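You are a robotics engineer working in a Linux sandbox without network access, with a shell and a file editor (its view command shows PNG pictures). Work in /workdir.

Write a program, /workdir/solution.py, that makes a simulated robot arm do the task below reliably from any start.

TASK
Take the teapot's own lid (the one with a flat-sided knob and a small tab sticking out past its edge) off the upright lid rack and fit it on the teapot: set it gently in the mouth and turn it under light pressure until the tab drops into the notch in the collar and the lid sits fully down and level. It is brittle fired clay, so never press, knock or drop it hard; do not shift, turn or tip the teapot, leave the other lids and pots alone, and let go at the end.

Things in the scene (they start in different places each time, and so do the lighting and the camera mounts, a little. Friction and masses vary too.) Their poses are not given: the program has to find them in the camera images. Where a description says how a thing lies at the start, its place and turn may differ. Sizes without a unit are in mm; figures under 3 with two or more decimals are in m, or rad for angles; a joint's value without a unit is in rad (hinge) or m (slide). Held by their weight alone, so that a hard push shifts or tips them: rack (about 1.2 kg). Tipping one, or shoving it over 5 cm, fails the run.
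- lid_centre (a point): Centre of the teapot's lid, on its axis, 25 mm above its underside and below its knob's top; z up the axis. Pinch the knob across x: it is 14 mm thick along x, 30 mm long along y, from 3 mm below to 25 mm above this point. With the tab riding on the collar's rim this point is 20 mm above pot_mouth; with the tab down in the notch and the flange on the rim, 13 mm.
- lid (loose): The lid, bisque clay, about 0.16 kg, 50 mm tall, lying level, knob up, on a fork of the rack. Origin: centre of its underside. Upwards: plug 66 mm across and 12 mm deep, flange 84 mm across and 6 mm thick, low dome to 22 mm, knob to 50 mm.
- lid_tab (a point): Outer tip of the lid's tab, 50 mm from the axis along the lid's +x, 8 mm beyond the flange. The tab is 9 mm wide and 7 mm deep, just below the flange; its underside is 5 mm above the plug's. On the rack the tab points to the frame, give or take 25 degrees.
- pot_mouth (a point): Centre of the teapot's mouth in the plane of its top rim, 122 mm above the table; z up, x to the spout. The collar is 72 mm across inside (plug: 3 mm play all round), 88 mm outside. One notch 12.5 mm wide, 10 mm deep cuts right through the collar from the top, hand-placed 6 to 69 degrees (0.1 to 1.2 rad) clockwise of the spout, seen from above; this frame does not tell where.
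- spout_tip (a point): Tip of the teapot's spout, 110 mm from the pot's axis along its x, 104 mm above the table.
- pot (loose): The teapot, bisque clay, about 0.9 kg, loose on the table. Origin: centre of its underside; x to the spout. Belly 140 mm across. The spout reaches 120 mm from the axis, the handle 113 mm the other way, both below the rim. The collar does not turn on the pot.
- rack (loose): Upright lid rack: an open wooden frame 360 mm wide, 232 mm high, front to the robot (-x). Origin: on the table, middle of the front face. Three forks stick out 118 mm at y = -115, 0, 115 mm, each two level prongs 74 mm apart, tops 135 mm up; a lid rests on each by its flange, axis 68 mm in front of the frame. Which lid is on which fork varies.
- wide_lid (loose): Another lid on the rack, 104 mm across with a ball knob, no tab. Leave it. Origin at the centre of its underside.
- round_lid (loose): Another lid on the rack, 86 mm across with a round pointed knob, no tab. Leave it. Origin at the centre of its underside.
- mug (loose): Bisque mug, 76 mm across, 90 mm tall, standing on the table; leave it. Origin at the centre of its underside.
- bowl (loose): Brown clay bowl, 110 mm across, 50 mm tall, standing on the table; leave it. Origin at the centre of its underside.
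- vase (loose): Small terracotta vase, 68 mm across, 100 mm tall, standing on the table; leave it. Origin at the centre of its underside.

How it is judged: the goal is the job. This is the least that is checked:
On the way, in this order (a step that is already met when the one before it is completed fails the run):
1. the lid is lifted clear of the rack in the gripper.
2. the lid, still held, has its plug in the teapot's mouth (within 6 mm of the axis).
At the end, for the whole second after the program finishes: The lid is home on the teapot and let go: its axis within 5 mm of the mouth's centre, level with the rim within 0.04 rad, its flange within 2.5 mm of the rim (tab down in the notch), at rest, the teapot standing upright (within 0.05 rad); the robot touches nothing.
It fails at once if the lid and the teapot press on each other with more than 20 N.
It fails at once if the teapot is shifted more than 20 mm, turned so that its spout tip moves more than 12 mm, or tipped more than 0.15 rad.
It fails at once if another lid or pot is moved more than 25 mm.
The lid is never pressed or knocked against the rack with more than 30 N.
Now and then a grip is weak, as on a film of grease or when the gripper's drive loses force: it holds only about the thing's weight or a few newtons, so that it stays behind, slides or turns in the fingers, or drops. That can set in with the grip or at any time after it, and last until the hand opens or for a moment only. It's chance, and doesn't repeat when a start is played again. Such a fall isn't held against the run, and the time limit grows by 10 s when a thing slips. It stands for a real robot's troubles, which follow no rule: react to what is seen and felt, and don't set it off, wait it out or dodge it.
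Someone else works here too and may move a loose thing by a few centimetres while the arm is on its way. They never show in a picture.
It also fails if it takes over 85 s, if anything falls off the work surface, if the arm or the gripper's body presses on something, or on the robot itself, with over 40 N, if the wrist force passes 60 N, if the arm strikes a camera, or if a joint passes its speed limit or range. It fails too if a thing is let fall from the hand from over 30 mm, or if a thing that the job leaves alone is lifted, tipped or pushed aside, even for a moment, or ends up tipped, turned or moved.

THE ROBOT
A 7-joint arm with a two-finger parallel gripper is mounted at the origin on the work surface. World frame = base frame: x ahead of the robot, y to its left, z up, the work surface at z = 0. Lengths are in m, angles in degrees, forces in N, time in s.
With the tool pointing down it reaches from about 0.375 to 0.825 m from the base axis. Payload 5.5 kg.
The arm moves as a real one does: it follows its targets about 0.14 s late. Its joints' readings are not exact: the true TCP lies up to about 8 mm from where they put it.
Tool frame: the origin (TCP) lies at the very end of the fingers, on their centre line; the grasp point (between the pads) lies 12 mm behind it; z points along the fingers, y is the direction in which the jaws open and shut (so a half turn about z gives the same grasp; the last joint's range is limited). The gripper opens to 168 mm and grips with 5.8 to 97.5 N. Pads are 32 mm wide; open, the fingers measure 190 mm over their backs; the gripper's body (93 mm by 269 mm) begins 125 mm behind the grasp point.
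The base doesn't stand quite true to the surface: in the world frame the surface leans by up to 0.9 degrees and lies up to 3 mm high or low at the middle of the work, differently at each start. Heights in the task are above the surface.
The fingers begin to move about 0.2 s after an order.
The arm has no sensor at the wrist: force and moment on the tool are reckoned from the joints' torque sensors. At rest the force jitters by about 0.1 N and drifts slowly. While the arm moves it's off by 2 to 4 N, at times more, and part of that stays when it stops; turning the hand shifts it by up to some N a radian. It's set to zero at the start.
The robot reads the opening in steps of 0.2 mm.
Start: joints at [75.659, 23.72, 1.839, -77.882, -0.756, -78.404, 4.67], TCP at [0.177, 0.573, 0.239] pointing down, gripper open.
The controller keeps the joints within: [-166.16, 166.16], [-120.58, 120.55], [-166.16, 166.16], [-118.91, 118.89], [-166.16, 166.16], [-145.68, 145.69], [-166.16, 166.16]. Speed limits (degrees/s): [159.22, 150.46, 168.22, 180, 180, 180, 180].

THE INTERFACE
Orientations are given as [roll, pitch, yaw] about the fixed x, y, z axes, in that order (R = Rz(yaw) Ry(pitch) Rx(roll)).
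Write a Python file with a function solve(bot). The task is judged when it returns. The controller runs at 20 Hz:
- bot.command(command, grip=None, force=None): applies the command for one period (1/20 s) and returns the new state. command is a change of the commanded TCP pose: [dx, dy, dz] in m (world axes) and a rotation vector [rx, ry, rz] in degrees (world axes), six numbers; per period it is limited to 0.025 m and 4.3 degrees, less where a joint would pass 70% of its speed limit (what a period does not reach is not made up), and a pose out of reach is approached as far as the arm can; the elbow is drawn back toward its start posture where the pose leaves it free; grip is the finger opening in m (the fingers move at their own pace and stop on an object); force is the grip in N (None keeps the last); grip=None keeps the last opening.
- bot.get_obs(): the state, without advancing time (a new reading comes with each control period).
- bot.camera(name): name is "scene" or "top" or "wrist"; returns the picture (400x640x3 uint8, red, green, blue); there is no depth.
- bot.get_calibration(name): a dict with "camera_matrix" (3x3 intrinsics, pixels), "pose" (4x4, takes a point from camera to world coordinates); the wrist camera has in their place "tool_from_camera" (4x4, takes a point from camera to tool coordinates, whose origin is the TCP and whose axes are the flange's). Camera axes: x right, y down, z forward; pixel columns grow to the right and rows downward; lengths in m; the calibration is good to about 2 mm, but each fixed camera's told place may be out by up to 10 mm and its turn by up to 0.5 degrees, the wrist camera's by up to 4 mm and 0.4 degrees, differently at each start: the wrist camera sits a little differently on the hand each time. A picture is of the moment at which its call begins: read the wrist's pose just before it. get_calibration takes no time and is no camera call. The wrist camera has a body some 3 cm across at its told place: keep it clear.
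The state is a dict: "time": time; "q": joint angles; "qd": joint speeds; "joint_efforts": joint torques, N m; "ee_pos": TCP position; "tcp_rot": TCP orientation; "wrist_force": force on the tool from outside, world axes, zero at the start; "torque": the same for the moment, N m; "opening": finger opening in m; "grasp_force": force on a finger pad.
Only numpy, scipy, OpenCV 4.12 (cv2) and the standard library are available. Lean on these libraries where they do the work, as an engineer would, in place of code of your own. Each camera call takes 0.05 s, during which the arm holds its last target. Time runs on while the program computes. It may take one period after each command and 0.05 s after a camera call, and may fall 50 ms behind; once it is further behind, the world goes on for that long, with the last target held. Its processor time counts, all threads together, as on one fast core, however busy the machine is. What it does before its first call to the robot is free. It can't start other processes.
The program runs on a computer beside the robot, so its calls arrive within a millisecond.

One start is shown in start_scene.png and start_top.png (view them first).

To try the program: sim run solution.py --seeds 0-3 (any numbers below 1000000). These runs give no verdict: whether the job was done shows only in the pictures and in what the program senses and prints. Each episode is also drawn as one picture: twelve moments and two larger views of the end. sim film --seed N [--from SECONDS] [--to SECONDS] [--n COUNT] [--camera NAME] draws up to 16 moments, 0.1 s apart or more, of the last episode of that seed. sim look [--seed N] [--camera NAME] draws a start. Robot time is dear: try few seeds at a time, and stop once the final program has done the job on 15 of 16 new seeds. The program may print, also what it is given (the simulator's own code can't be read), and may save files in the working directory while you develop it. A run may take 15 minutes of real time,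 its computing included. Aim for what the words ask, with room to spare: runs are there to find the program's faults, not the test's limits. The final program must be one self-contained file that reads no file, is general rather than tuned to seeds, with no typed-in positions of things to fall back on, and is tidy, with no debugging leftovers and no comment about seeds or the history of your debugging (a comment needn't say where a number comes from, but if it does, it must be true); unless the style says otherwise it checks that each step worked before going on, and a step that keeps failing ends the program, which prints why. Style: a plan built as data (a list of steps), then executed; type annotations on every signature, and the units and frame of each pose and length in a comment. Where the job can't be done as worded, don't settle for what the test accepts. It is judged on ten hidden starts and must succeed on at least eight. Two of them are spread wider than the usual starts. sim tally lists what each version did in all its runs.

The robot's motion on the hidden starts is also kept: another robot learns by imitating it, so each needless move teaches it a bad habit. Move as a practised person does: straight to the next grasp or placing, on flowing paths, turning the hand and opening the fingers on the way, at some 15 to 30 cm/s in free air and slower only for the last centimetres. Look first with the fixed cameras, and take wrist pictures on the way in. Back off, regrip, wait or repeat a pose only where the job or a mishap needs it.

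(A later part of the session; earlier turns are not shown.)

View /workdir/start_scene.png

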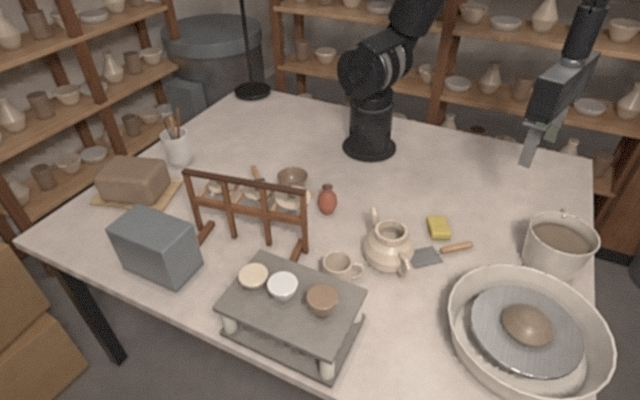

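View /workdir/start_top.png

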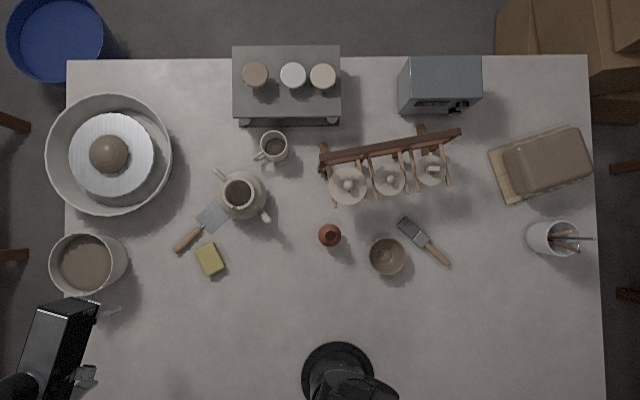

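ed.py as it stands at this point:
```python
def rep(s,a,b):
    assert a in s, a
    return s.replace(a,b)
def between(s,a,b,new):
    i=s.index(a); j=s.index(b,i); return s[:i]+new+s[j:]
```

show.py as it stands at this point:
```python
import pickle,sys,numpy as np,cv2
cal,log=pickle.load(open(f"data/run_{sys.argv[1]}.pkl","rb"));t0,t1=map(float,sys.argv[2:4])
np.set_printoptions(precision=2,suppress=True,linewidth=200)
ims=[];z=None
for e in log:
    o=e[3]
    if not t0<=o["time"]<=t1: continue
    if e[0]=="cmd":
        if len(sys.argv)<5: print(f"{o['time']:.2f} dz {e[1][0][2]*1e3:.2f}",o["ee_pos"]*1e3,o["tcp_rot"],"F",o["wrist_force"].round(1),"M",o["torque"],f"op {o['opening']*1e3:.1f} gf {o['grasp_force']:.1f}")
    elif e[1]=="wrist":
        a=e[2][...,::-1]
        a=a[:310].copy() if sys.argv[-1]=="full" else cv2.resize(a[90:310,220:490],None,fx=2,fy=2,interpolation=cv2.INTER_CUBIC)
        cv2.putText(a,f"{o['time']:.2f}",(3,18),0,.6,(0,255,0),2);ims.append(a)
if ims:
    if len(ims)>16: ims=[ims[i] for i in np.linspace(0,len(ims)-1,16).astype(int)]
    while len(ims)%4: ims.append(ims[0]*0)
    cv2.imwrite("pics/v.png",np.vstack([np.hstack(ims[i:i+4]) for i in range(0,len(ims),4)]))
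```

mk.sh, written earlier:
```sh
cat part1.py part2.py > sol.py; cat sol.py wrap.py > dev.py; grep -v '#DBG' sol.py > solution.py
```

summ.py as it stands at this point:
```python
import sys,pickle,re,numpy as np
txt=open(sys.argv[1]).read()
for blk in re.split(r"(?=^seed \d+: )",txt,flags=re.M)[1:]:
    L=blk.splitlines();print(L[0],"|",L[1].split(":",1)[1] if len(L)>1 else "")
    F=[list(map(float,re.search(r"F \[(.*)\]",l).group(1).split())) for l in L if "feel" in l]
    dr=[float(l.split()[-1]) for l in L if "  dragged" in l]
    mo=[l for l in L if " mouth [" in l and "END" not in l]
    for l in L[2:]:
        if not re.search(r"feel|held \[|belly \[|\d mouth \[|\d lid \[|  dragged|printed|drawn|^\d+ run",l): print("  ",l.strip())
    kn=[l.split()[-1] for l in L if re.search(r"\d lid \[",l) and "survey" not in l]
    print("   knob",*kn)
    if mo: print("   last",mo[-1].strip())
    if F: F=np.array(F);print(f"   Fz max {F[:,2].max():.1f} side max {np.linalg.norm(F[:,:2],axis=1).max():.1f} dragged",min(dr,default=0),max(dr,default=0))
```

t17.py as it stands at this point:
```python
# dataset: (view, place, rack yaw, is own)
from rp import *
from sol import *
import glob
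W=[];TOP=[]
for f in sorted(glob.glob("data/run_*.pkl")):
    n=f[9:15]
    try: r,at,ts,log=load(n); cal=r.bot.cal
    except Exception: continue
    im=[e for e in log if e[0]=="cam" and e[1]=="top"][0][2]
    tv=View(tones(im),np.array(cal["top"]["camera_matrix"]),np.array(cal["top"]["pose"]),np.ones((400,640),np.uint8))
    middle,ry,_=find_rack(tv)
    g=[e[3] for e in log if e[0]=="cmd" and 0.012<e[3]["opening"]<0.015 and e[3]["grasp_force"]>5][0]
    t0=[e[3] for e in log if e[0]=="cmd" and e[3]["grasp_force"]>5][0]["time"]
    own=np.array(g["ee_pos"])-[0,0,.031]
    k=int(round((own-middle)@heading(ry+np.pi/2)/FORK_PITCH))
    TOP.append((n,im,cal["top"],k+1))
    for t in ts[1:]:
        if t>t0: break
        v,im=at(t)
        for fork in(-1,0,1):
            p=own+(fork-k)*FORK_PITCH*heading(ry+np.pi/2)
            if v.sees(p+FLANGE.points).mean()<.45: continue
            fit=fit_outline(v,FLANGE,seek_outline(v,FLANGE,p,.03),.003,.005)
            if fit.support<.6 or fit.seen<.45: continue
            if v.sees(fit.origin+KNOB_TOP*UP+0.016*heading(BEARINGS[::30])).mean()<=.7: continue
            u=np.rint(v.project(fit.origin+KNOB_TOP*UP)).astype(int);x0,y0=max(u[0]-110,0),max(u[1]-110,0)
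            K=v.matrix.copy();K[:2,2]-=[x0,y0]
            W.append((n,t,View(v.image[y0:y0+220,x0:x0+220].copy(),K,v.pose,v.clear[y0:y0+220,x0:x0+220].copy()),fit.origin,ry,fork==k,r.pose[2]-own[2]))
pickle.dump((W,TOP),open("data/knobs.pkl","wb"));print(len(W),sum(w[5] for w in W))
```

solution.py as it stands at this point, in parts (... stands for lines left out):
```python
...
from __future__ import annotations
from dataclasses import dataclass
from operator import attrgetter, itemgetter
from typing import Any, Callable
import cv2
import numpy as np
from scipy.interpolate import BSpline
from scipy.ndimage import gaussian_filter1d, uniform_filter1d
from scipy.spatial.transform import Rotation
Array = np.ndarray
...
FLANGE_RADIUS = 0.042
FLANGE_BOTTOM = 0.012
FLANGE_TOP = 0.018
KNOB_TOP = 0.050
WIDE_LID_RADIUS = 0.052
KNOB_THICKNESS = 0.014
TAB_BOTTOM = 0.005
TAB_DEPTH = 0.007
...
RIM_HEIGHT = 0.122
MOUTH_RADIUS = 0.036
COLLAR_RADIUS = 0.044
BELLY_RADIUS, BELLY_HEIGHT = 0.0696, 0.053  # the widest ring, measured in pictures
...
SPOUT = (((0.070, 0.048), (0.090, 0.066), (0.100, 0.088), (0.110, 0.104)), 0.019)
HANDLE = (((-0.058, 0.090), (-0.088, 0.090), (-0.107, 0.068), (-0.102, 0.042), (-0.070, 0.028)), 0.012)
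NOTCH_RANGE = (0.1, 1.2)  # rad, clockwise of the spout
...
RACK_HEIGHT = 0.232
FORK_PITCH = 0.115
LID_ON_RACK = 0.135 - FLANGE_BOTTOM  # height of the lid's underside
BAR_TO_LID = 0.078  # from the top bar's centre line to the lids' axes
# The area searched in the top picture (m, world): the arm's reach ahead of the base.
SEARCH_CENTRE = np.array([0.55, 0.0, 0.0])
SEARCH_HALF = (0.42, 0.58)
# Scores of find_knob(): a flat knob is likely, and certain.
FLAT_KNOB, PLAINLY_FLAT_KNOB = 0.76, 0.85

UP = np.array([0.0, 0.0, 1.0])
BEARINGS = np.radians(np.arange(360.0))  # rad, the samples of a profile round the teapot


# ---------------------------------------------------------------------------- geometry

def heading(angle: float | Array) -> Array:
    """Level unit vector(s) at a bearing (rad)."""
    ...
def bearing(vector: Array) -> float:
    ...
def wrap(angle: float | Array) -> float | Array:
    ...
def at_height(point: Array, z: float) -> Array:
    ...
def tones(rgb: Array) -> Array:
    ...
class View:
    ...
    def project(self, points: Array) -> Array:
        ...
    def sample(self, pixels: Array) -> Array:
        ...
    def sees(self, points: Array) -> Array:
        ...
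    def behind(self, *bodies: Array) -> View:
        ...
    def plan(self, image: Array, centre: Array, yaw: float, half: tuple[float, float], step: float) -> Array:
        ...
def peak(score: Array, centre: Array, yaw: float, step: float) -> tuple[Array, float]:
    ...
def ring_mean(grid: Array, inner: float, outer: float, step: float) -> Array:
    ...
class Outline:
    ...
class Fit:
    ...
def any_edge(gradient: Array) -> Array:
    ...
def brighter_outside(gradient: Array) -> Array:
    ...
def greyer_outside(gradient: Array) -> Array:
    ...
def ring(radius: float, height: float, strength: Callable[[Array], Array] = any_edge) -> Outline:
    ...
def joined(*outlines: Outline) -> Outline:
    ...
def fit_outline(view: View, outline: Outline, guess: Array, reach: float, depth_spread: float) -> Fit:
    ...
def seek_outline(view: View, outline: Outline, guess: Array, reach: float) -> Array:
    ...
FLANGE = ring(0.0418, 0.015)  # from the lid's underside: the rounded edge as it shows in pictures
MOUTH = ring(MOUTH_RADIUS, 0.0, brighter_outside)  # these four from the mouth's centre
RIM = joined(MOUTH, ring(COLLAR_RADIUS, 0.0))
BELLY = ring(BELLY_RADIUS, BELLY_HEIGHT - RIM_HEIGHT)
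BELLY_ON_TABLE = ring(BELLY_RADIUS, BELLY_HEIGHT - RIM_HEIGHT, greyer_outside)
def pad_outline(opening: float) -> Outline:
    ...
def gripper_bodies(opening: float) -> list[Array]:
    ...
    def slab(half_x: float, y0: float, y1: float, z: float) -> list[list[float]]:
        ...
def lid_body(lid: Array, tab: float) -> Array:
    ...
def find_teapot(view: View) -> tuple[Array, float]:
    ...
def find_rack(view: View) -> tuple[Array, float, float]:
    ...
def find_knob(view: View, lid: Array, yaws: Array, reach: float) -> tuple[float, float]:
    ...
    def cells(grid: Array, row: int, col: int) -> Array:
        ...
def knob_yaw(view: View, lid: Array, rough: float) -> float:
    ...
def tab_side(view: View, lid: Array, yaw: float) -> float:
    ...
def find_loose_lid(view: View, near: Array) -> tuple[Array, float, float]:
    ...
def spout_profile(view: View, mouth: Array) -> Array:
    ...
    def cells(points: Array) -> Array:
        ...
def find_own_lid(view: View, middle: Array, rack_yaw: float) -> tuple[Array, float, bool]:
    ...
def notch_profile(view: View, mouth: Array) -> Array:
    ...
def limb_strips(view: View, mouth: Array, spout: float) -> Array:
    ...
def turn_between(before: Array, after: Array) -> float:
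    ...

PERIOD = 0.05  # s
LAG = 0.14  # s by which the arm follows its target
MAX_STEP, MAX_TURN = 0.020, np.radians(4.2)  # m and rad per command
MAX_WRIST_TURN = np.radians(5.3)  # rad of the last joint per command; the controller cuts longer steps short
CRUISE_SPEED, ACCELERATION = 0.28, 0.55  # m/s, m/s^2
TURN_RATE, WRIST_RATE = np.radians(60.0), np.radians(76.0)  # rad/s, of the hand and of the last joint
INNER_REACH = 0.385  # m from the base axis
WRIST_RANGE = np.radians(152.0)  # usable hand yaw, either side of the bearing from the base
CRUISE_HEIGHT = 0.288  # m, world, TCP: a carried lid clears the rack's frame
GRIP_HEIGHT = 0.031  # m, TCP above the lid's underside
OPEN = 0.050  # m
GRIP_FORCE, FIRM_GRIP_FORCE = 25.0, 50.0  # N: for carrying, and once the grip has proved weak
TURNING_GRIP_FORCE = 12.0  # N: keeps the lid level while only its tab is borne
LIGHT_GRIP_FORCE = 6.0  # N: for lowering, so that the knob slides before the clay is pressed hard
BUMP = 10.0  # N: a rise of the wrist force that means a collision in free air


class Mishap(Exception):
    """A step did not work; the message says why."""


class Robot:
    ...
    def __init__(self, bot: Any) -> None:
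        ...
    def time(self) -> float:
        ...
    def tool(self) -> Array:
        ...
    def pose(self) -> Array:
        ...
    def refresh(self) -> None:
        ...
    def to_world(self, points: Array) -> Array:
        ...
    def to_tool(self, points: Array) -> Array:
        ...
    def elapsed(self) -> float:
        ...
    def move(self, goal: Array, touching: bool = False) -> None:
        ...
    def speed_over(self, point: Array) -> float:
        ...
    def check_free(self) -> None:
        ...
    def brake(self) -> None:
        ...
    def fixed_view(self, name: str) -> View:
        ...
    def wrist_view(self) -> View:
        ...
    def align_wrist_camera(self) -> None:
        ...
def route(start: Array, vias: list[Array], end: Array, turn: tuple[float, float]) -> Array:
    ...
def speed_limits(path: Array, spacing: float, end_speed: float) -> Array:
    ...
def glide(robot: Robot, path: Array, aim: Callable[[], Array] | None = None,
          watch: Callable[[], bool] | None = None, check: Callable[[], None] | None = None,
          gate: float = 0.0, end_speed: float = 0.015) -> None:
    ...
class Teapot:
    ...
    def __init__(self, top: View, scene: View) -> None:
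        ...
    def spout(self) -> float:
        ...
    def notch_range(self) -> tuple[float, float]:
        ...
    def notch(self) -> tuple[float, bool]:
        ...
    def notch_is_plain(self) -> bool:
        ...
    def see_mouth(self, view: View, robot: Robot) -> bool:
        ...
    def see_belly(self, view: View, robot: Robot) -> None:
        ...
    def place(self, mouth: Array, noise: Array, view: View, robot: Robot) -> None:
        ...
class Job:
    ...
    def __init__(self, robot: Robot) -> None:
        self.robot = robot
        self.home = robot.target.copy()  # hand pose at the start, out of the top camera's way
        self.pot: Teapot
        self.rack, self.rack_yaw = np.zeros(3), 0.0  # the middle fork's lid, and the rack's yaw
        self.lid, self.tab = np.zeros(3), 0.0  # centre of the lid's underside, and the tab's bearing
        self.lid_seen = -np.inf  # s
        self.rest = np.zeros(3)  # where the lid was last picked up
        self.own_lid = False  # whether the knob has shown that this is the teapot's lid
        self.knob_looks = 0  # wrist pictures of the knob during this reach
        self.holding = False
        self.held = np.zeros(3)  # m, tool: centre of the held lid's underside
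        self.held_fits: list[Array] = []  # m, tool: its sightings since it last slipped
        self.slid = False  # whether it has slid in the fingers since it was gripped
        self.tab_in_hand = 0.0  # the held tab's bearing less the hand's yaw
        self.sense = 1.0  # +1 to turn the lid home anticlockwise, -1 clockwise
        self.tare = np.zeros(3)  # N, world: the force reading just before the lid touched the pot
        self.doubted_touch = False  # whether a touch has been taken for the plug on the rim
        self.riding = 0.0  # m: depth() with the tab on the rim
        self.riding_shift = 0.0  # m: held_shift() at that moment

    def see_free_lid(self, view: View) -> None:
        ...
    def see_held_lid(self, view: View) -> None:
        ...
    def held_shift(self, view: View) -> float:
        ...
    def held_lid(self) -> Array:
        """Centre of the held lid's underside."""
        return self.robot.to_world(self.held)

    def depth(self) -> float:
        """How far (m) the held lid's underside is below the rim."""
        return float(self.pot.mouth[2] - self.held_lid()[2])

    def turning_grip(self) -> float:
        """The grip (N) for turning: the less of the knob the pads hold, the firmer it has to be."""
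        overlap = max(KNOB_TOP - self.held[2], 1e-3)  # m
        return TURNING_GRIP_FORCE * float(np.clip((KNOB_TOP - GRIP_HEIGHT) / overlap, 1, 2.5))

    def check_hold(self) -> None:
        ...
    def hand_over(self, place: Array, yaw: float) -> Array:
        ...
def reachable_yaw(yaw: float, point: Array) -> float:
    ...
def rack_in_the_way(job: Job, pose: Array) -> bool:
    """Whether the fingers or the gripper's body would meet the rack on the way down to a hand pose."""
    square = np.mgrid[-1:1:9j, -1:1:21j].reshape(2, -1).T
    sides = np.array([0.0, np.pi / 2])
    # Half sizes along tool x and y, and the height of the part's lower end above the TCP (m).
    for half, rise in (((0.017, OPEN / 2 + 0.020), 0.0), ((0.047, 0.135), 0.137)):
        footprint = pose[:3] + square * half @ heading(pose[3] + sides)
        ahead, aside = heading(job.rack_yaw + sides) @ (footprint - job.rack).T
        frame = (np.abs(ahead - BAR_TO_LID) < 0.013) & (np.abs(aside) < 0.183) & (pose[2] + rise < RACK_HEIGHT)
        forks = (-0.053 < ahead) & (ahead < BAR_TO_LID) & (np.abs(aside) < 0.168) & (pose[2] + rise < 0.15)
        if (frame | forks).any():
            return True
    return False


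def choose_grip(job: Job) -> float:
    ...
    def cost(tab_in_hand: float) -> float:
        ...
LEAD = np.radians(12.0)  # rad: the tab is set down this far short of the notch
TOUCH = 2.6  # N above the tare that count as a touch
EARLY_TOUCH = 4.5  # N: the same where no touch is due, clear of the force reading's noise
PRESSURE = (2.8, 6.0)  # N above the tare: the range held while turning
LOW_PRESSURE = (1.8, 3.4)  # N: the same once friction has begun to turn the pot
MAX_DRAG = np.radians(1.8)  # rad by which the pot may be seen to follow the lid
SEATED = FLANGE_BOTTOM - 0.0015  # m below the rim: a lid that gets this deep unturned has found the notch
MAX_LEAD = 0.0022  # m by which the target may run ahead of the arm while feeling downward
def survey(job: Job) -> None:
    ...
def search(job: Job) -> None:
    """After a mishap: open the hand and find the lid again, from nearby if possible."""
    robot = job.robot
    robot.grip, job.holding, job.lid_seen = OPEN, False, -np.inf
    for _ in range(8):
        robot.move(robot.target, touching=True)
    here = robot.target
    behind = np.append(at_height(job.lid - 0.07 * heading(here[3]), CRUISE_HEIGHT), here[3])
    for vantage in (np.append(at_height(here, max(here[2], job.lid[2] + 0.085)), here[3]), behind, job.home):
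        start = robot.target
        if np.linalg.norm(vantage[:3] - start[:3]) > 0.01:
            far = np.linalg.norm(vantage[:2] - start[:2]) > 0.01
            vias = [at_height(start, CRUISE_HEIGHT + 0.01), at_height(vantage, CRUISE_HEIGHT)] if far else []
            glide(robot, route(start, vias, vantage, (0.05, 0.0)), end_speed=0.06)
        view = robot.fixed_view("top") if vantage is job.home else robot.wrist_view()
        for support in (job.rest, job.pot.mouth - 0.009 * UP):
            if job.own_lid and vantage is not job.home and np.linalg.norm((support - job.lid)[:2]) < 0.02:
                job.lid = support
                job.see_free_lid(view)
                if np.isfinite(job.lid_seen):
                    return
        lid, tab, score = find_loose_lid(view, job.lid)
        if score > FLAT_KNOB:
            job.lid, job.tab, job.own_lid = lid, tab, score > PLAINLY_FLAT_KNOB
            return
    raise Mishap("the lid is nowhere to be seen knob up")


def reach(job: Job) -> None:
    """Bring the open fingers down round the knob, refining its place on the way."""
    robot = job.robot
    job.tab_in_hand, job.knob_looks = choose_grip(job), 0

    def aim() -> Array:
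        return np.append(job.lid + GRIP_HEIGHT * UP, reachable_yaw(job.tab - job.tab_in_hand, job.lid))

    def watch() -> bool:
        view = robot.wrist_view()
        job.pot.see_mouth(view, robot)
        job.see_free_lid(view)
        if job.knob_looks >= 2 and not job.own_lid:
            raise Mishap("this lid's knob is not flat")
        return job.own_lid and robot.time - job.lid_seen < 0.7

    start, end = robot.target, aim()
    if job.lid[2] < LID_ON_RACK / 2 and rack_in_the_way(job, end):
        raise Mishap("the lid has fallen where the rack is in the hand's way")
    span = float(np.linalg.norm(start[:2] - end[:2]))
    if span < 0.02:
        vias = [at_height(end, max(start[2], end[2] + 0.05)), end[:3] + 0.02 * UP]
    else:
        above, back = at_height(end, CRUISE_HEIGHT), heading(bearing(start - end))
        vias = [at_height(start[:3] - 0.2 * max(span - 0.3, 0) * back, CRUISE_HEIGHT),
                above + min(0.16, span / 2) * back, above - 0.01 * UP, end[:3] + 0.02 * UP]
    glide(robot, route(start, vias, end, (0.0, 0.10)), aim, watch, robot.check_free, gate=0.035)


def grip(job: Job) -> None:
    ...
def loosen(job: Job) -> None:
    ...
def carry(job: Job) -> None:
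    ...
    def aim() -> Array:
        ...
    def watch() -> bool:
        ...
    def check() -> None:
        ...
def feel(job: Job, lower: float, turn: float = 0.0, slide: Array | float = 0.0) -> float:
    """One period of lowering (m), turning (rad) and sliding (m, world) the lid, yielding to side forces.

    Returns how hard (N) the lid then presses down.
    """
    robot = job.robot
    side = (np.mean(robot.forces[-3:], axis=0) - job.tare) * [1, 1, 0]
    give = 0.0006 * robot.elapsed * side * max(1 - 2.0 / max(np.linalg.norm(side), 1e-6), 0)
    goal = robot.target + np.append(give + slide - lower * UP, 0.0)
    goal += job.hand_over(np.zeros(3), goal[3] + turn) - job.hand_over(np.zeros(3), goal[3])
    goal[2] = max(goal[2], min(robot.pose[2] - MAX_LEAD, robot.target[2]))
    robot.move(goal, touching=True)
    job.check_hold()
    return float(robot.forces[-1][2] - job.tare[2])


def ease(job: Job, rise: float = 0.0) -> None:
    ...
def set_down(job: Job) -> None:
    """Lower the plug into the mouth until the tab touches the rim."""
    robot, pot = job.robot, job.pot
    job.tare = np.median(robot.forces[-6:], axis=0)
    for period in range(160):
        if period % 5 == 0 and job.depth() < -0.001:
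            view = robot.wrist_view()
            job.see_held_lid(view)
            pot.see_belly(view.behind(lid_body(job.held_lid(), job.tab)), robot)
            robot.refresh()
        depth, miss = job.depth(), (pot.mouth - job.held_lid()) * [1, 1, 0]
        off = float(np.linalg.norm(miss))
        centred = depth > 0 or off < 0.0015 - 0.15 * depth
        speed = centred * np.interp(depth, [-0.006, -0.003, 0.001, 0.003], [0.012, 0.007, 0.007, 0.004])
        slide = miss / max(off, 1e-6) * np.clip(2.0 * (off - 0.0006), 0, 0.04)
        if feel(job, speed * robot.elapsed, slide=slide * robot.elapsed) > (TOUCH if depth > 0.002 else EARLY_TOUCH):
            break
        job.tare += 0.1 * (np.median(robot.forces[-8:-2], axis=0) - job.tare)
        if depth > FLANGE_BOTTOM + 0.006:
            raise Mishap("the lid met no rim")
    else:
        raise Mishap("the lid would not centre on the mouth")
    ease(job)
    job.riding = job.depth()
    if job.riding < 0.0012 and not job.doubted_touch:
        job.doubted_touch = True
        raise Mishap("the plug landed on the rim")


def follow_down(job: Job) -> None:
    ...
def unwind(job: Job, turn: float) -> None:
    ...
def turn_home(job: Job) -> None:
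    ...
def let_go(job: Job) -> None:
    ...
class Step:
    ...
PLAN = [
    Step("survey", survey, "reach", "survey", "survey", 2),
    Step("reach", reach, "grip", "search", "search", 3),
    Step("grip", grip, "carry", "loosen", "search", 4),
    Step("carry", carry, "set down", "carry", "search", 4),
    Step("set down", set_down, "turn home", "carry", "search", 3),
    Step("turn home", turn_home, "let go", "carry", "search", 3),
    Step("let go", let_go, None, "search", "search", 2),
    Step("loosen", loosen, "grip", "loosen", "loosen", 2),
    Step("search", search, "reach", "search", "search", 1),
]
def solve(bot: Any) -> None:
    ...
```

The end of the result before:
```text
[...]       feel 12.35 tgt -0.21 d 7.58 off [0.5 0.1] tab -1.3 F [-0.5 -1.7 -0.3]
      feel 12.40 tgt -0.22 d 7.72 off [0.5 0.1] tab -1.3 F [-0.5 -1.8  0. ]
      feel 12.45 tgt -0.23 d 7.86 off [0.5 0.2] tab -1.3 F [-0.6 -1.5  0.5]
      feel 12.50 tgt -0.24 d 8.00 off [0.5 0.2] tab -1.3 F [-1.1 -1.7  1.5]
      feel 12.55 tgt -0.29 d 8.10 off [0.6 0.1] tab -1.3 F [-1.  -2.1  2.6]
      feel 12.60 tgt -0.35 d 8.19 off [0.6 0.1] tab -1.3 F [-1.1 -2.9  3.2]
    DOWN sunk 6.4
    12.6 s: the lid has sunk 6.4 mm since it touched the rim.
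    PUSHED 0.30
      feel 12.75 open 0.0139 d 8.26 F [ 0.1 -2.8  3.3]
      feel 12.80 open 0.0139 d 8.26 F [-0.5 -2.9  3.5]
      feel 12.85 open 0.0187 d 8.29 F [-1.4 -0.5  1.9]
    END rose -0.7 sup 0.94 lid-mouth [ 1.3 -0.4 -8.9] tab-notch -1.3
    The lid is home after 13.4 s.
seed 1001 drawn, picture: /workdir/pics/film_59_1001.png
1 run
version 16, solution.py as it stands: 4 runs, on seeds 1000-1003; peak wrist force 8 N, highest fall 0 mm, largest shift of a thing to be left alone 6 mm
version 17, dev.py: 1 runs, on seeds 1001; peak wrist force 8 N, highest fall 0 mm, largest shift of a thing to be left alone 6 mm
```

```bash
cd /workdir && cp part2.py part2_v16.py && cat > wander.py <<'E'
import sys,re,numpy as np
for blk in re.split(r"(?=^seed \d+: )",open(sys.argv[1]).read(),flags=re.M)[1:]:
    t=blk[blk.index("TOUCH"):]
    o=np.array([list(map(float,m.split())) for m in re.findall(r"off \[(.*?)\]",t)])
    d=np.linalg.norm(o[:,None]-o[None],axis=2).max()
    print(blk[:10],"wander span %.1f max off %.1f"%(d,np.linalg.norm(o,axis=1).max()))
E
python3 wander.py out.txt; cat > e12.py <<'E'
from ed import *
s=open("part2.py").read()
s=rep(s,'''    goal = robot.target + np.append(give + slide - lower * UP, 0.0)
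''','''    lean = job.centring()
    goal = robot.target + np.append(give + slide + lean - job.lean - lower * UP, 0.0)
    job.lean = lean
''')
s=rep(s,'''    def turning_grip(''','''    def centring(self) -> Array:
        """A lead (m) for the target that works against the sideways wander of an arm with sticking joints."""
        return np.clip(0.7 * (self.pot.mouth - self.held_lid()), -0.002, 0.002) * [1, 1, 0]

    def turning_grip(''')
s=rep(s,"    job.tare = np.median(robot.forces[-6:], axis=0)\n","    job.tare, job.lean = np.median(robot.forces[-6:], axis=0), job.centring()\n")
s=rep(s,'''        self.doubted_touch = False''','''        self.lean = np.zeros(3)  # the centring() last given to the target
        self.doubted_touch = False''')
s=rep(s,"(TOUCH if depth > 0.002 else","(TOUCH if depth > 0.001 else")
s=rep(s,"job.riding < 0.0012 and","job.riding < 0.0007 and")
s=rep(s,'''        footprint = pose[:3] + square * half @ heading(pose[3] + sides)
''','''        footprint = pose[:3] + (square * half) @ heading(pose[3] + sides)
''')
open("part2.py","w").write(s)
E
python3 e12.py; sh mk.sh; sim run dev.py --seeds 1001,4,20 > out.txt; python3 summ.py out.txt; python3 wander.py out.txt; sim tally | tail -2
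```

```text
seed 1001: wander span 3.9 max off 2.4
seed 1001: ran (15.19 s, 0.09 s of it while the program computed) |  {'wrist_N': 8.78, 'joint_speed': 0.29}
   LOG bac492
   survey [0.553 0.24  0.121] spout 32 notch 23.632661728930824 True lid [ 0.513  -0.1079  0.1228] -12.000000000000002 mount [ 0.075  -0.0276 -0.2363]
   TOUCH depth 1.8
   DOWN sunk 1.5
   DOWN sunk 6.6
   13.0 s: the lid has sunk 6.6 mm since it touched the rim.
   PUSHED 0.29
   END rose 1.9 sup 0.85 lid-mouth [ 1.1 -0.3 -6.4] tab-notch -0.7
   The lid is home after 13.8 s.
   knob 0.88 0.82 0.80 0.81 0.85 0.76
   last 6.94 mouth [0.555  0.2598 0.1212] sup 0.86 seen 0.62 notch 24 0.263 w 0.93 -> 24.2 True spout 32
   Fz max 9.7 side max 3.1 dragged -1.0 0.0
seed 4: ran (16.65 s, 0.05 s of it while the program computed) |  {'wrist_N': 10.99, 'joint_speed': 0.5}
   LOG 4c9258
   survey [0.5929 0.2803 0.1213] spout 232 notch 220.48694797136585 True lid [ 0.5005 -0.292   0.124 ] -33.0 mount [ 0.0697 -0.0249 -0.2401]
   TOUCH depth 6.1
   DOWN sunk 6.4
   14.4 s: the lid has sunk 6.4 mm since it touched the rim.
   PUSHED 0.26
   END rose 0.0 sup 0.95 lid-mouth [  0.4   1.  -12.4] tab-notch 2.2
   The lid is home after 15.3 s.
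   knob 1.08 1.02 0.73 0.69 0.79
   last 8.30 mouth [0.6011 0.2839 0.1268] sup 0.92 seen 1.00 notch 224 0.094 w 0.93 -> 223.5 True spout 232
   Fz max 12.8 side max 2.9 dragged -0.0 -0.0
seed 20: ran (14.87 s, 0.07 s of it while the program computed) |  {'wrist_N': 7.13, 'joint_speed': 0.26}
   LOG fa4779
   survey [0.4453 0.2316 0.1204] spout 148 notch 120.24195345227774 True lid [ 0.4848 -0.1047  0.1222] -0.9999999999999998 mount [ 0.0688 -0.025  -0.2356]
   TOUCH depth 3.4
   DOWN sunk 6.0
   12.7 s: the lid has sunk 6.0 mm since it touched the rim.
   PUSHED 0.10
   END rose 1.3 sup 0.87 lid-mouth [-0.4  0.4 -8.1] tab-notch -1.9
   The lid is home after 13.5 s.
   knob 0.92 0.95 1.06 0.88 0.74 0.72 0.79
   last 7.33 mouth [0.4502 0.2459 0.1223] sup 0.90 seen 0.77 notch 119 0.301 w 0.77 -> 119.6 True spout 148
   Fz max 7.7 side max 4.2 dragged -0.5 0.0
seed 1001: wander span 2.4 max off 1.8
seed 4: ra wander span 3.0 max off 1.8
seed 20: r wander span 2.3 max off 1.6
version 18, dev.py: 3 runs, on seeds 4,20,1001; peak wrist force 11 N, highest fall 0 mm, largest shift of a thing to be left alone 3 mm
The program as it stands hasn't run.
```

```bash
cd /workdir && cat > e13.py <<'E'
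from ed import *
s=open("part2.py").read()
s=rep(s,"self.lean = np.zeros(3)  # the centring()","self.lean = np.zeros(3)  # m, world axes: the centring()")
s=rep(s,"A lead (m) for the target that works against the sideways wander of an arm with sticking joints.","A lead (m, world axes) for the target, against the sideways wander of an arm whose joints stick.")
s=rep(s,"BUMP = 10.0","BUMP = 10.0")
s=rep(s,"INNER_REACH = 0.385  # m from the base axis","INNER_REACH = 0.385  # m from the base axis")
s=rep(s,"WRIST_RANGE = np.radians(152.0)  # usable","WRIST_RANGE = np.radians(152.0)  # rad: usable")
s=rep(s,"OPEN = 0.050  # m\n","OPEN = 0.050  # m between the fingers\n")
open("part2.py","w").write(s)
E
python3 e13.py; sh mk.sh; python3 - <<'E'
import ast,re
src=open("solution.py").read();t=ast.parse(src)
print([i+1 for i,l in enumerate(src.splitlines()) if len(l)>120], len(src.splitlines()), "lambda" in src, re.findall(r"(?i).*(?:seed|debug|dbg).*",src))
for n in ast.walk(t):
    if isinstance(n,ast.FunctionDef):
        if n.returns is None or any(a.annotation is None and a.arg!="self" for a in n.args.args): print("ann",n.name)
        st={x.id for x in ast.walk(n) if isinstance(x,ast.Name) and isinstance(x.ctx,ast.Store)}|{a.arg for a in n.args.args}
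        ld={x.id for x in ast.walk(n) if isinstance(x,ast.Name) and isinstance(x.ctx,ast.Load)}
        if st-ld-{"_","self"}: print("unused",n.name,st-ld)
names=[n.name for n in ast.walk(t) if isinstance(n,(ast.FunctionDef,ast.ClassDef))]+re.findall(r"\b[A-Z][A-Z_]+\b",src)+re.findall(r"self\.(\w+)",src)
print([n for n in set(names) if len(re.findall(r"\b"+n+r"\b",src))<2])
E
sed -n '/^class Job/,/^def reachable_yaw/p;/^LEAD/,/^def survey/p' solution.py
```

```text
[] 1283 False []
['BORDER_REPLICATE', 'WARP_INVERSE_MAP']
class Job:
    """The robot and what it knows. Places are in m, world unless marked; angles in rad."""

    def __init__(self, robot: Robot) -> None:
        self.robot = robot
        self.home = robot.target.copy()  # hand pose at the start, out of the top camera's way
        self.pot: Teapot
        self.rack, self.rack_yaw = np.zeros(3), 0.0  # the middle fork's lid, and the rack's yaw
        self.lid, self.tab = np.zeros(3), 0.0  # centre of the lid's underside, and the tab's bearing
        self.lid_seen = -np.inf  # s
        self.rest = np.zeros(3)  # where the lid was last picked up
        self.own_lid = False  # whether the knob has shown that this is the teapot's lid
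        self.knob_looks = 0  # wrist pictures of the knob during this reach
        self.holding = False
        self.held = np.zeros(3)  # m, tool: centre of the held lid's underside
        self.held_fits: list[Array] = []  # m, tool: its sightings since it last slipped
        self.slid = False  # whether it has slid in the fingers since it was gripped
        self.tab_in_hand = 0.0  # the held tab's bearing less the hand's yaw
        self.sense = 1.0  # +1 to turn the lid home anticlockwise, -1 clockwise
        self.tare = np.zeros(3)  # N, world: the force reading just before the lid touched the pot
        self.lean = np.zeros(3)  # m, world axes: the centring() last given to the target
        self.doubted_touch = False  # whether a touch has been taken for the plug on the rim
        self.riding = 0.0  # m: depth() with the tab on the rim
        self.riding_shift = 0.0  # m: held_shift() at that moment

    def see_free_lid(self, view: View) -> None:
        """Update the lying lid's pose from a wrist picture."""
        if view.sees(self.lid + FLANGE.points).mean() < 0.45:
            return
        fit = fit_outline(view, FLANGE, seek_outline(view, FLANGE, self.lid, 0.05), 0.003, 0.005)
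        if fit.support < 0.6 or fit.seen < 0.45:
            return
        if view.sees(fit.origin + KNOB_TOP * UP + 0.016 * heading(BEARINGS[::30])).mean() > 0.7:
            tab, score = find_knob(view, fit.origin, self.tab + np.radians(np.arange(-30.0, 31.0, 5.0)), 0.004)
            self.knob_looks += 1
            self.own_lid = self.own_lid or score > FLAT_KNOB
            if score > PLAINLY_FLAT_KNOB:
                self.tab += 0.6 * (knob_yaw(view, fit.origin, tab) - self.tab)
        self.lid, self.lid_seen = fit.origin, self.robot.time

    def see_held_lid(self, view: View) -> None:
        """Update where the lid sits in the hand from a wrist picture.

        Close over the pot the collar's edges mislead the fit, so there only a gross slip counts.
        """
        if np.linalg.norm(self.held_lid() - self.pot.mouth) < 0.06 and abs(self.held_shift(view)) < 0.0025:
            return
        fit = fit_outline(view, FLANGE, self.held_lid(), 0.005, 0.005)
        if fit.support < 0.7:  # it may have slid far down the fingers
            lower = fit_outline(view, FLANGE, self.held_lid() - 0.010 * UP, 0.010, 0.005)
            fit = max(fit, lower, key=attrgetter("support"))
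        if fit.support < 0.55:
            return
        self.held_fits.append(self.robot.to_tool(fit.origin))
        slips = np.linalg.norm((np.array(self.held_fits[-2:]) - self.held) / [0.002, 0.002, 0.0045], axis=1)
        if len(self.held_fits) > 1 and (slips.min() > 1 or slips[-1] > 1.8):
            self.held_fits, self.slid = self.held_fits[-1:], True
        self.held = np.median(self.held_fits, axis=0)

    def held_shift(self, view: View) -> float:
        """How far (m, tool x) the flange seems to lie from where it is believed to be held.

        The camera looks from the side, so a slide along the fingers shows as about a quarter
        of its length, negative if the knob has been pushed further in.
        """
        fit = fit_outline(view, FLANGE, self.held_lid(), 0.005, 0.0003)
        return float(self.robot.to_tool(fit.origin)[0] - self.held[0])

    def held_lid(self) -> Array:
        """Centre of the held lid's underside."""
        return self.robot.to_world(self.held)

    def depth(self) -> float:
        """How far (m) the held lid's underside is below the rim."""
        return float(self.pot.mouth[2] - self.held_lid()[2])

    def centring(self) -> Array:
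        """A lead (m, world axes) for the target, against the sideways wander of an arm whose joints stick."""
        return np.clip(0.7 * (self.pot.mouth - self.held_lid()), -0.002, 0.002) * [1, 1, 0]

    def turning_grip(self) -> float:
        """The grip (N) for turning: the less of the knob the pads hold, the firmer it has to be."""
        overlap = max(KNOB_TOP - self.held[2], 1e-3)  # m
        return TURNING_GRIP_FORCE * float(np.clip((KNOB_TOP - GRIP_HEIGHT) / overlap, 1, 2.5))

    def check_hold(self) -> None:
        """Raise a Mishap if the knob is no longer between the fingers."""
        if self.robot.state["opening"] < KNOB_THICKNESS - 0.004:
            self.holding = False
            raise Mishap("the lid slipped out of the fingers")
        self.lid, self.tab = self.held_lid(), self.robot.pose[3] + self.tab_in_hand

    def hand_over(self, place: Array, yaw: float) -> Array:
        """The hand pose with this yaw that puts the held lid's underside at `place`."""
        offset = self.held[0] * heading(yaw) + self.held[1] * heading(yaw - np.pi / 2) - self.held[2] * UP
        return np.append(place - offset, yaw)


def reachable_yaw(yaw: float, point: Array) -> float:
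LEAD = np.radians(12.0)  # rad: the tab is set down this far short of the notch
TOUCH = 2.6  # N above the tare that count as a touch
EARLY_TOUCH = 4.5  # N: the same where no touch is due, clear of the force reading's noise
PRESSURE = (2.8, 6.0)  # N above the tare: the range held while turning
LOW_PRESSURE = (1.8, 3.4)  # N: the same once friction has begun to turn the pot
MAX_DRAG = np.radians(1.8)  # rad by which the pot may be seen to follow the lid
SEATED = FLANGE_BOTTOM - 0.0015  # m below the rim: a lid that gets this deep unturned has found the notch
MAX_LEAD = 0.0022  # m by which the target may run ahead of the arm while feeling downward


def survey(job: Job) -> None:
```

```bash
cd /workdir && md5sum solution.py; sim run solution.py --seeds 2000-2003 | tee f1.txt | grep -v "drawn\|printed"; sim tally | tail -1
```

```text
12812a88d225d016bfa7f22ebbe0d2cd  solution.py
seed 2000: ran (16.63 s, 0.08 s of it while the program computed)
  peaks (forces smoothed over 0.04 s; joint_speed as a share of its limit): {'wrist_N': 3.89, 'joint_speed': 0.3}
    14.4 s: the lid has sunk 6.0 mm since it touched the rim.
    The lid is home after 15.3 s.
seed 2001: ran (17.38 s, 0.93 s of it while the program computed)
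  peaks (forces smoothed over 0.04 s; joint_speed as a share of its limit): {'wrist_N': 7.76, 'joint_speed': 0.29}
    2.6 s, reach: this lid's knob is not flat
    15.2 s: the lid has sunk 5.9 mm since it touched the rim.
    The lid is home after 16.0 s.
seed 2002: ran (15.99 s, 0.09 s of it while the program computed)
  peaks (forces smoothed over 0.04 s; joint_speed as a share of its limit): {'wrist_N': 8.24, 'joint_speed': 0.33}
    13.8 s: the lid has sunk 7.1 mm since it touched the rim.
    The lid is home after 14.6 s.
seed 2003: ran (15.89 s, 0.09 s of it while the program computed)
  peaks (forces smoothed over 0.04 s; joint_speed as a share of its limit): {'wrist_N': 7.59, 'joint_speed': 0.34}
    13.7 s: the lid has sunk 7.3 mm since it touched the rim.
    The lid is home after 14.5 s.
4 run
version 19, solution.py as it stands: 4 runs, on seeds 2000-2003; peak wrist force 8 N, highest fall 0 mm, largest shift of a thing to be left alone 1 mm
```

```bash
cd /workdir && sim run dev.py --seeds 2001 > out.txt; grep -E "survey| lid \[|search|reach" out.txt | cut -c1-150; h=$(grep LOG out.txt | awk '{print $2}'); python3 show.py $h 1.7 4.2 q full
```

View /workdir/pics/v.png

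```text
    survey [0.579  0.2972 0.1211] spout 200 notch 183.42703423956385 True lid [ 0.462  -0.0202  0.1231] 45.0 mount [ 0.0714 -0.0219 -0.2364]
    2.06 lid [ 0.462  -0.022   0.1264] sup 0.65 seen 0.96 tab 41.0 knob 0.74
    2.26 lid [ 0.4644 -0.0198  0.129 ] sup 0.74 seen 0.76 tab 40.0 knob 0.67
    2.6 s, reach: this lid's knob is not flat
    2.96 search [ 0.4661 -0.0217  0.1249] tab 44 score 0.77
    3.85 lid [ 0.466  -0.0221  0.1245] sup 0.96 seen 1.00 tab 43.0 knob 0.80
    4.05 lid [ 0.4662 -0.0226  0.1259] sup 0.97 seen 1.00 tab 43.0 knob 0.87
    4.25 lid [ 0.4673 -0.0235  0.1273] sup 0.90 seen 1.00 tab 43.4 knob 0.85
    4.45 lid [ 0.4677 -0.0241  0.1288] sup 0.88 seen 1.00 tab 42.4 knob 0.72
    4.65 lid [ 0.4684 -0.0244  0.1272] sup 0.87 seen 0.96 tab 42.4 knob 0.73
    4.85 lid [ 0.4672 -0.0237  0.1234] sup 0.97 seen 0.79 tab 43.4 knob 0.70
    5.05 lid [ 0.4671 -0.0239  0.1237] sup 0.93 seen 0.68 tab 43.4 knob 0.71
    5.25 lid [ 0.4667 -0.024   0.1236] sup 0.95 seen 0.62 tab 42.4 knob 0.62
```

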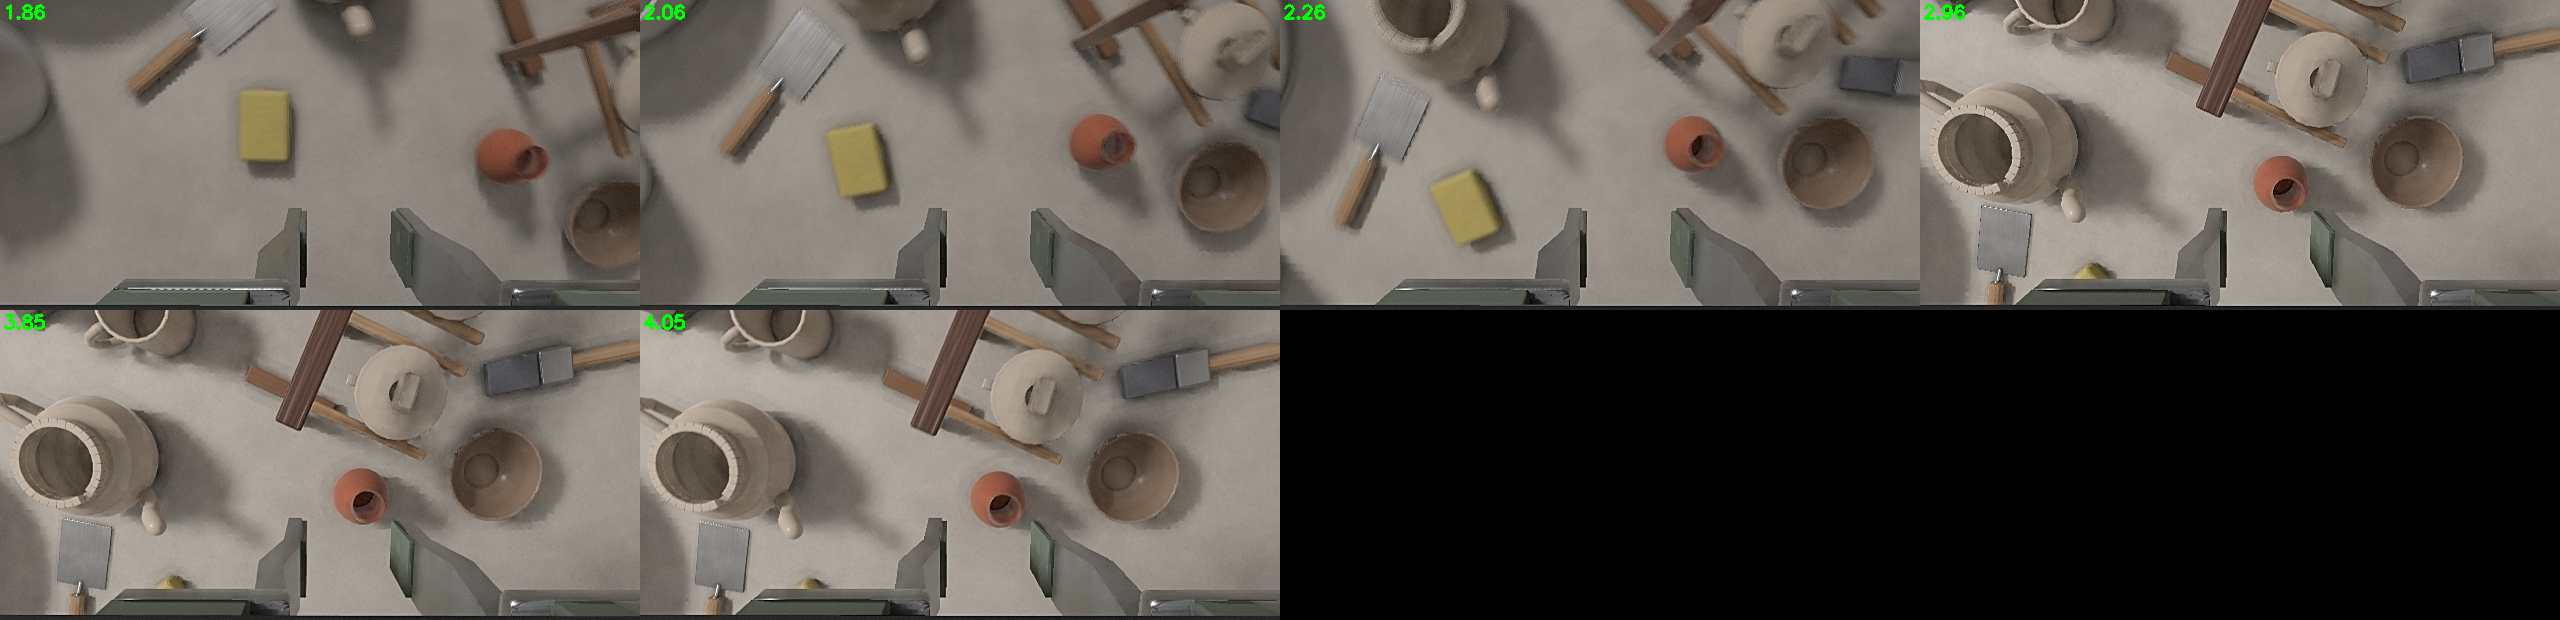

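```bash
cd /workdir && cat > e14.py <<'E'
from ed import *
a=open("part1.py").read(); s=open("part2.py").read()
a=between(a,"# Scores of find_knob()","\nUP = np.array","# Scores of find_knob() above which a flat knob is likelier than a round one, and certain.\nFLAT_KNOB, PLAINLY_FLAT_KNOB = 0.64, 0.85\n")
s=rep(s,"self.knob_looks = 0  # wrist pictures of the knob during this reach","self.flatness = 0.0  # the knob's scores during this reach, each less FLAT_KNOB, summed")
s=rep(s,'''            self.knob_looks += 1
            self.own_lid = self.own_lid or score > FLAT_KNOB
''','''            self.flatness += score - FLAT_KNOB
            self.own_lid = self.own_lid or self.flatness > 0.11
''')
s=rep(s,"job.tab_in_hand, job.knob_looks = choose_grip(job), 0","job.tab_in_hand, job.flatness = choose_grip(job), 0.0")
s=rep(s,"job.knob_looks >= 2 and not","job.flatness < -0.3 and not")
s=rep(s,"        if score > FLAT_KNOB:\n            job.lid","        if score > FLAT_KNOB + 0.06:\n            job.lid")
open("part1.py","w").write(a); open("part2.py","w").write(s)
E
python3 e14.py; sh mk.sh; python3 t17.py; python3 - <<'E'
from sol import *
import pickle,collections
W=pickle.load(open("data/knobs.pkl","rb"))[0];G=collections.defaultdict(list)
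for w in W: G[(w[0],w[5],0 if w[5] else round(w[3][1]/.06))].append(find_knob(w[2],w[3],w[4]+np.radians(np.arange(-30,31,5.)),.004)[1]-FLAT_KNOB)
print("own: looks to confirm",[int(np.argmax(np.cumsum(v)>.11))+1 if np.cumsum(v).max()>.11 else None for k,v in G.items() if k[1]],"lowest",min(np.cumsum(v).min() for k,v in G.items() if k[1]).round(2))
print("others: highest sum",max(np.cumsum(v).max() for k,v in G.items() if not k[1]).round(2),sum(not k[1] for k in G))
E
md5sum solution.py; sim run solution.py --seeds 3000-3003 | tee f1.txt | grep -v "drawn\|printed"; sim tally | tail -1
```

```text
272 180
own: looks to confirm [1, 1, 1, 1, 1, 1, 2, 1, 1, 1, 1, 1, 1, 1, 1, 1, 1, 1, 1, 1, 1, 1, 1, 1, 1, 1, 1] lowest 0.1
others: highest sum -0.02 16
e872d7177c9eef0c1ab2585c7ee5498f  solution.py
seed 3000: ran (16.63 s, 0.08 s of it while the program computed)
  peaks (forces smoothed over 0.04 s; joint_speed as a share of its limit): {'wrist_N': 5.99, 'joint_speed': 0.29}
    14.4 s: the lid has sunk 7.2 mm since it touched the rim.
    The lid is home after 15.3 s.
seed 3001: ran (16.83 s, 0.08 s of it while the program computed)
  peaks (forces smoothed over 0.04 s; joint_speed as a share of its limit): {'wrist_N': 6.54, 'joint_speed': 0.32}
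    14.6 s: the lid has sunk 6.4 mm since it touched the rim.
    The lid is home after 15.5 s.
seed 3002: ran (15.1 s)
  peaks (forces smoothed over 0.04 s; joint_speed as a share of its limit): {'wrist_N': 7.08, 'joint_speed': 0.38}
    12.9 s: the lid has sunk 6.7 mm since it touched the rim.
    The lid is home after 13.8 s.
seed 3003: ran (16.69 s, 0.09 s of it while the program computed)
  peaks (forces smoothed over 0.04 s; joint_speed as a share of its limit): {'wrist_N': 8.04, 'joint_speed': 0.27}
    14.5 s: the lid has sunk 6.5 mm since it touched the rim.
    The lid is home after 15.3 s.
4 run
version 21, solution.py as it stands: 4 runs, on seeds 3000-3003; peak wrist force 8 N, highest fall 0 mm, largest shift of a thing to be left alone 2 mm
```

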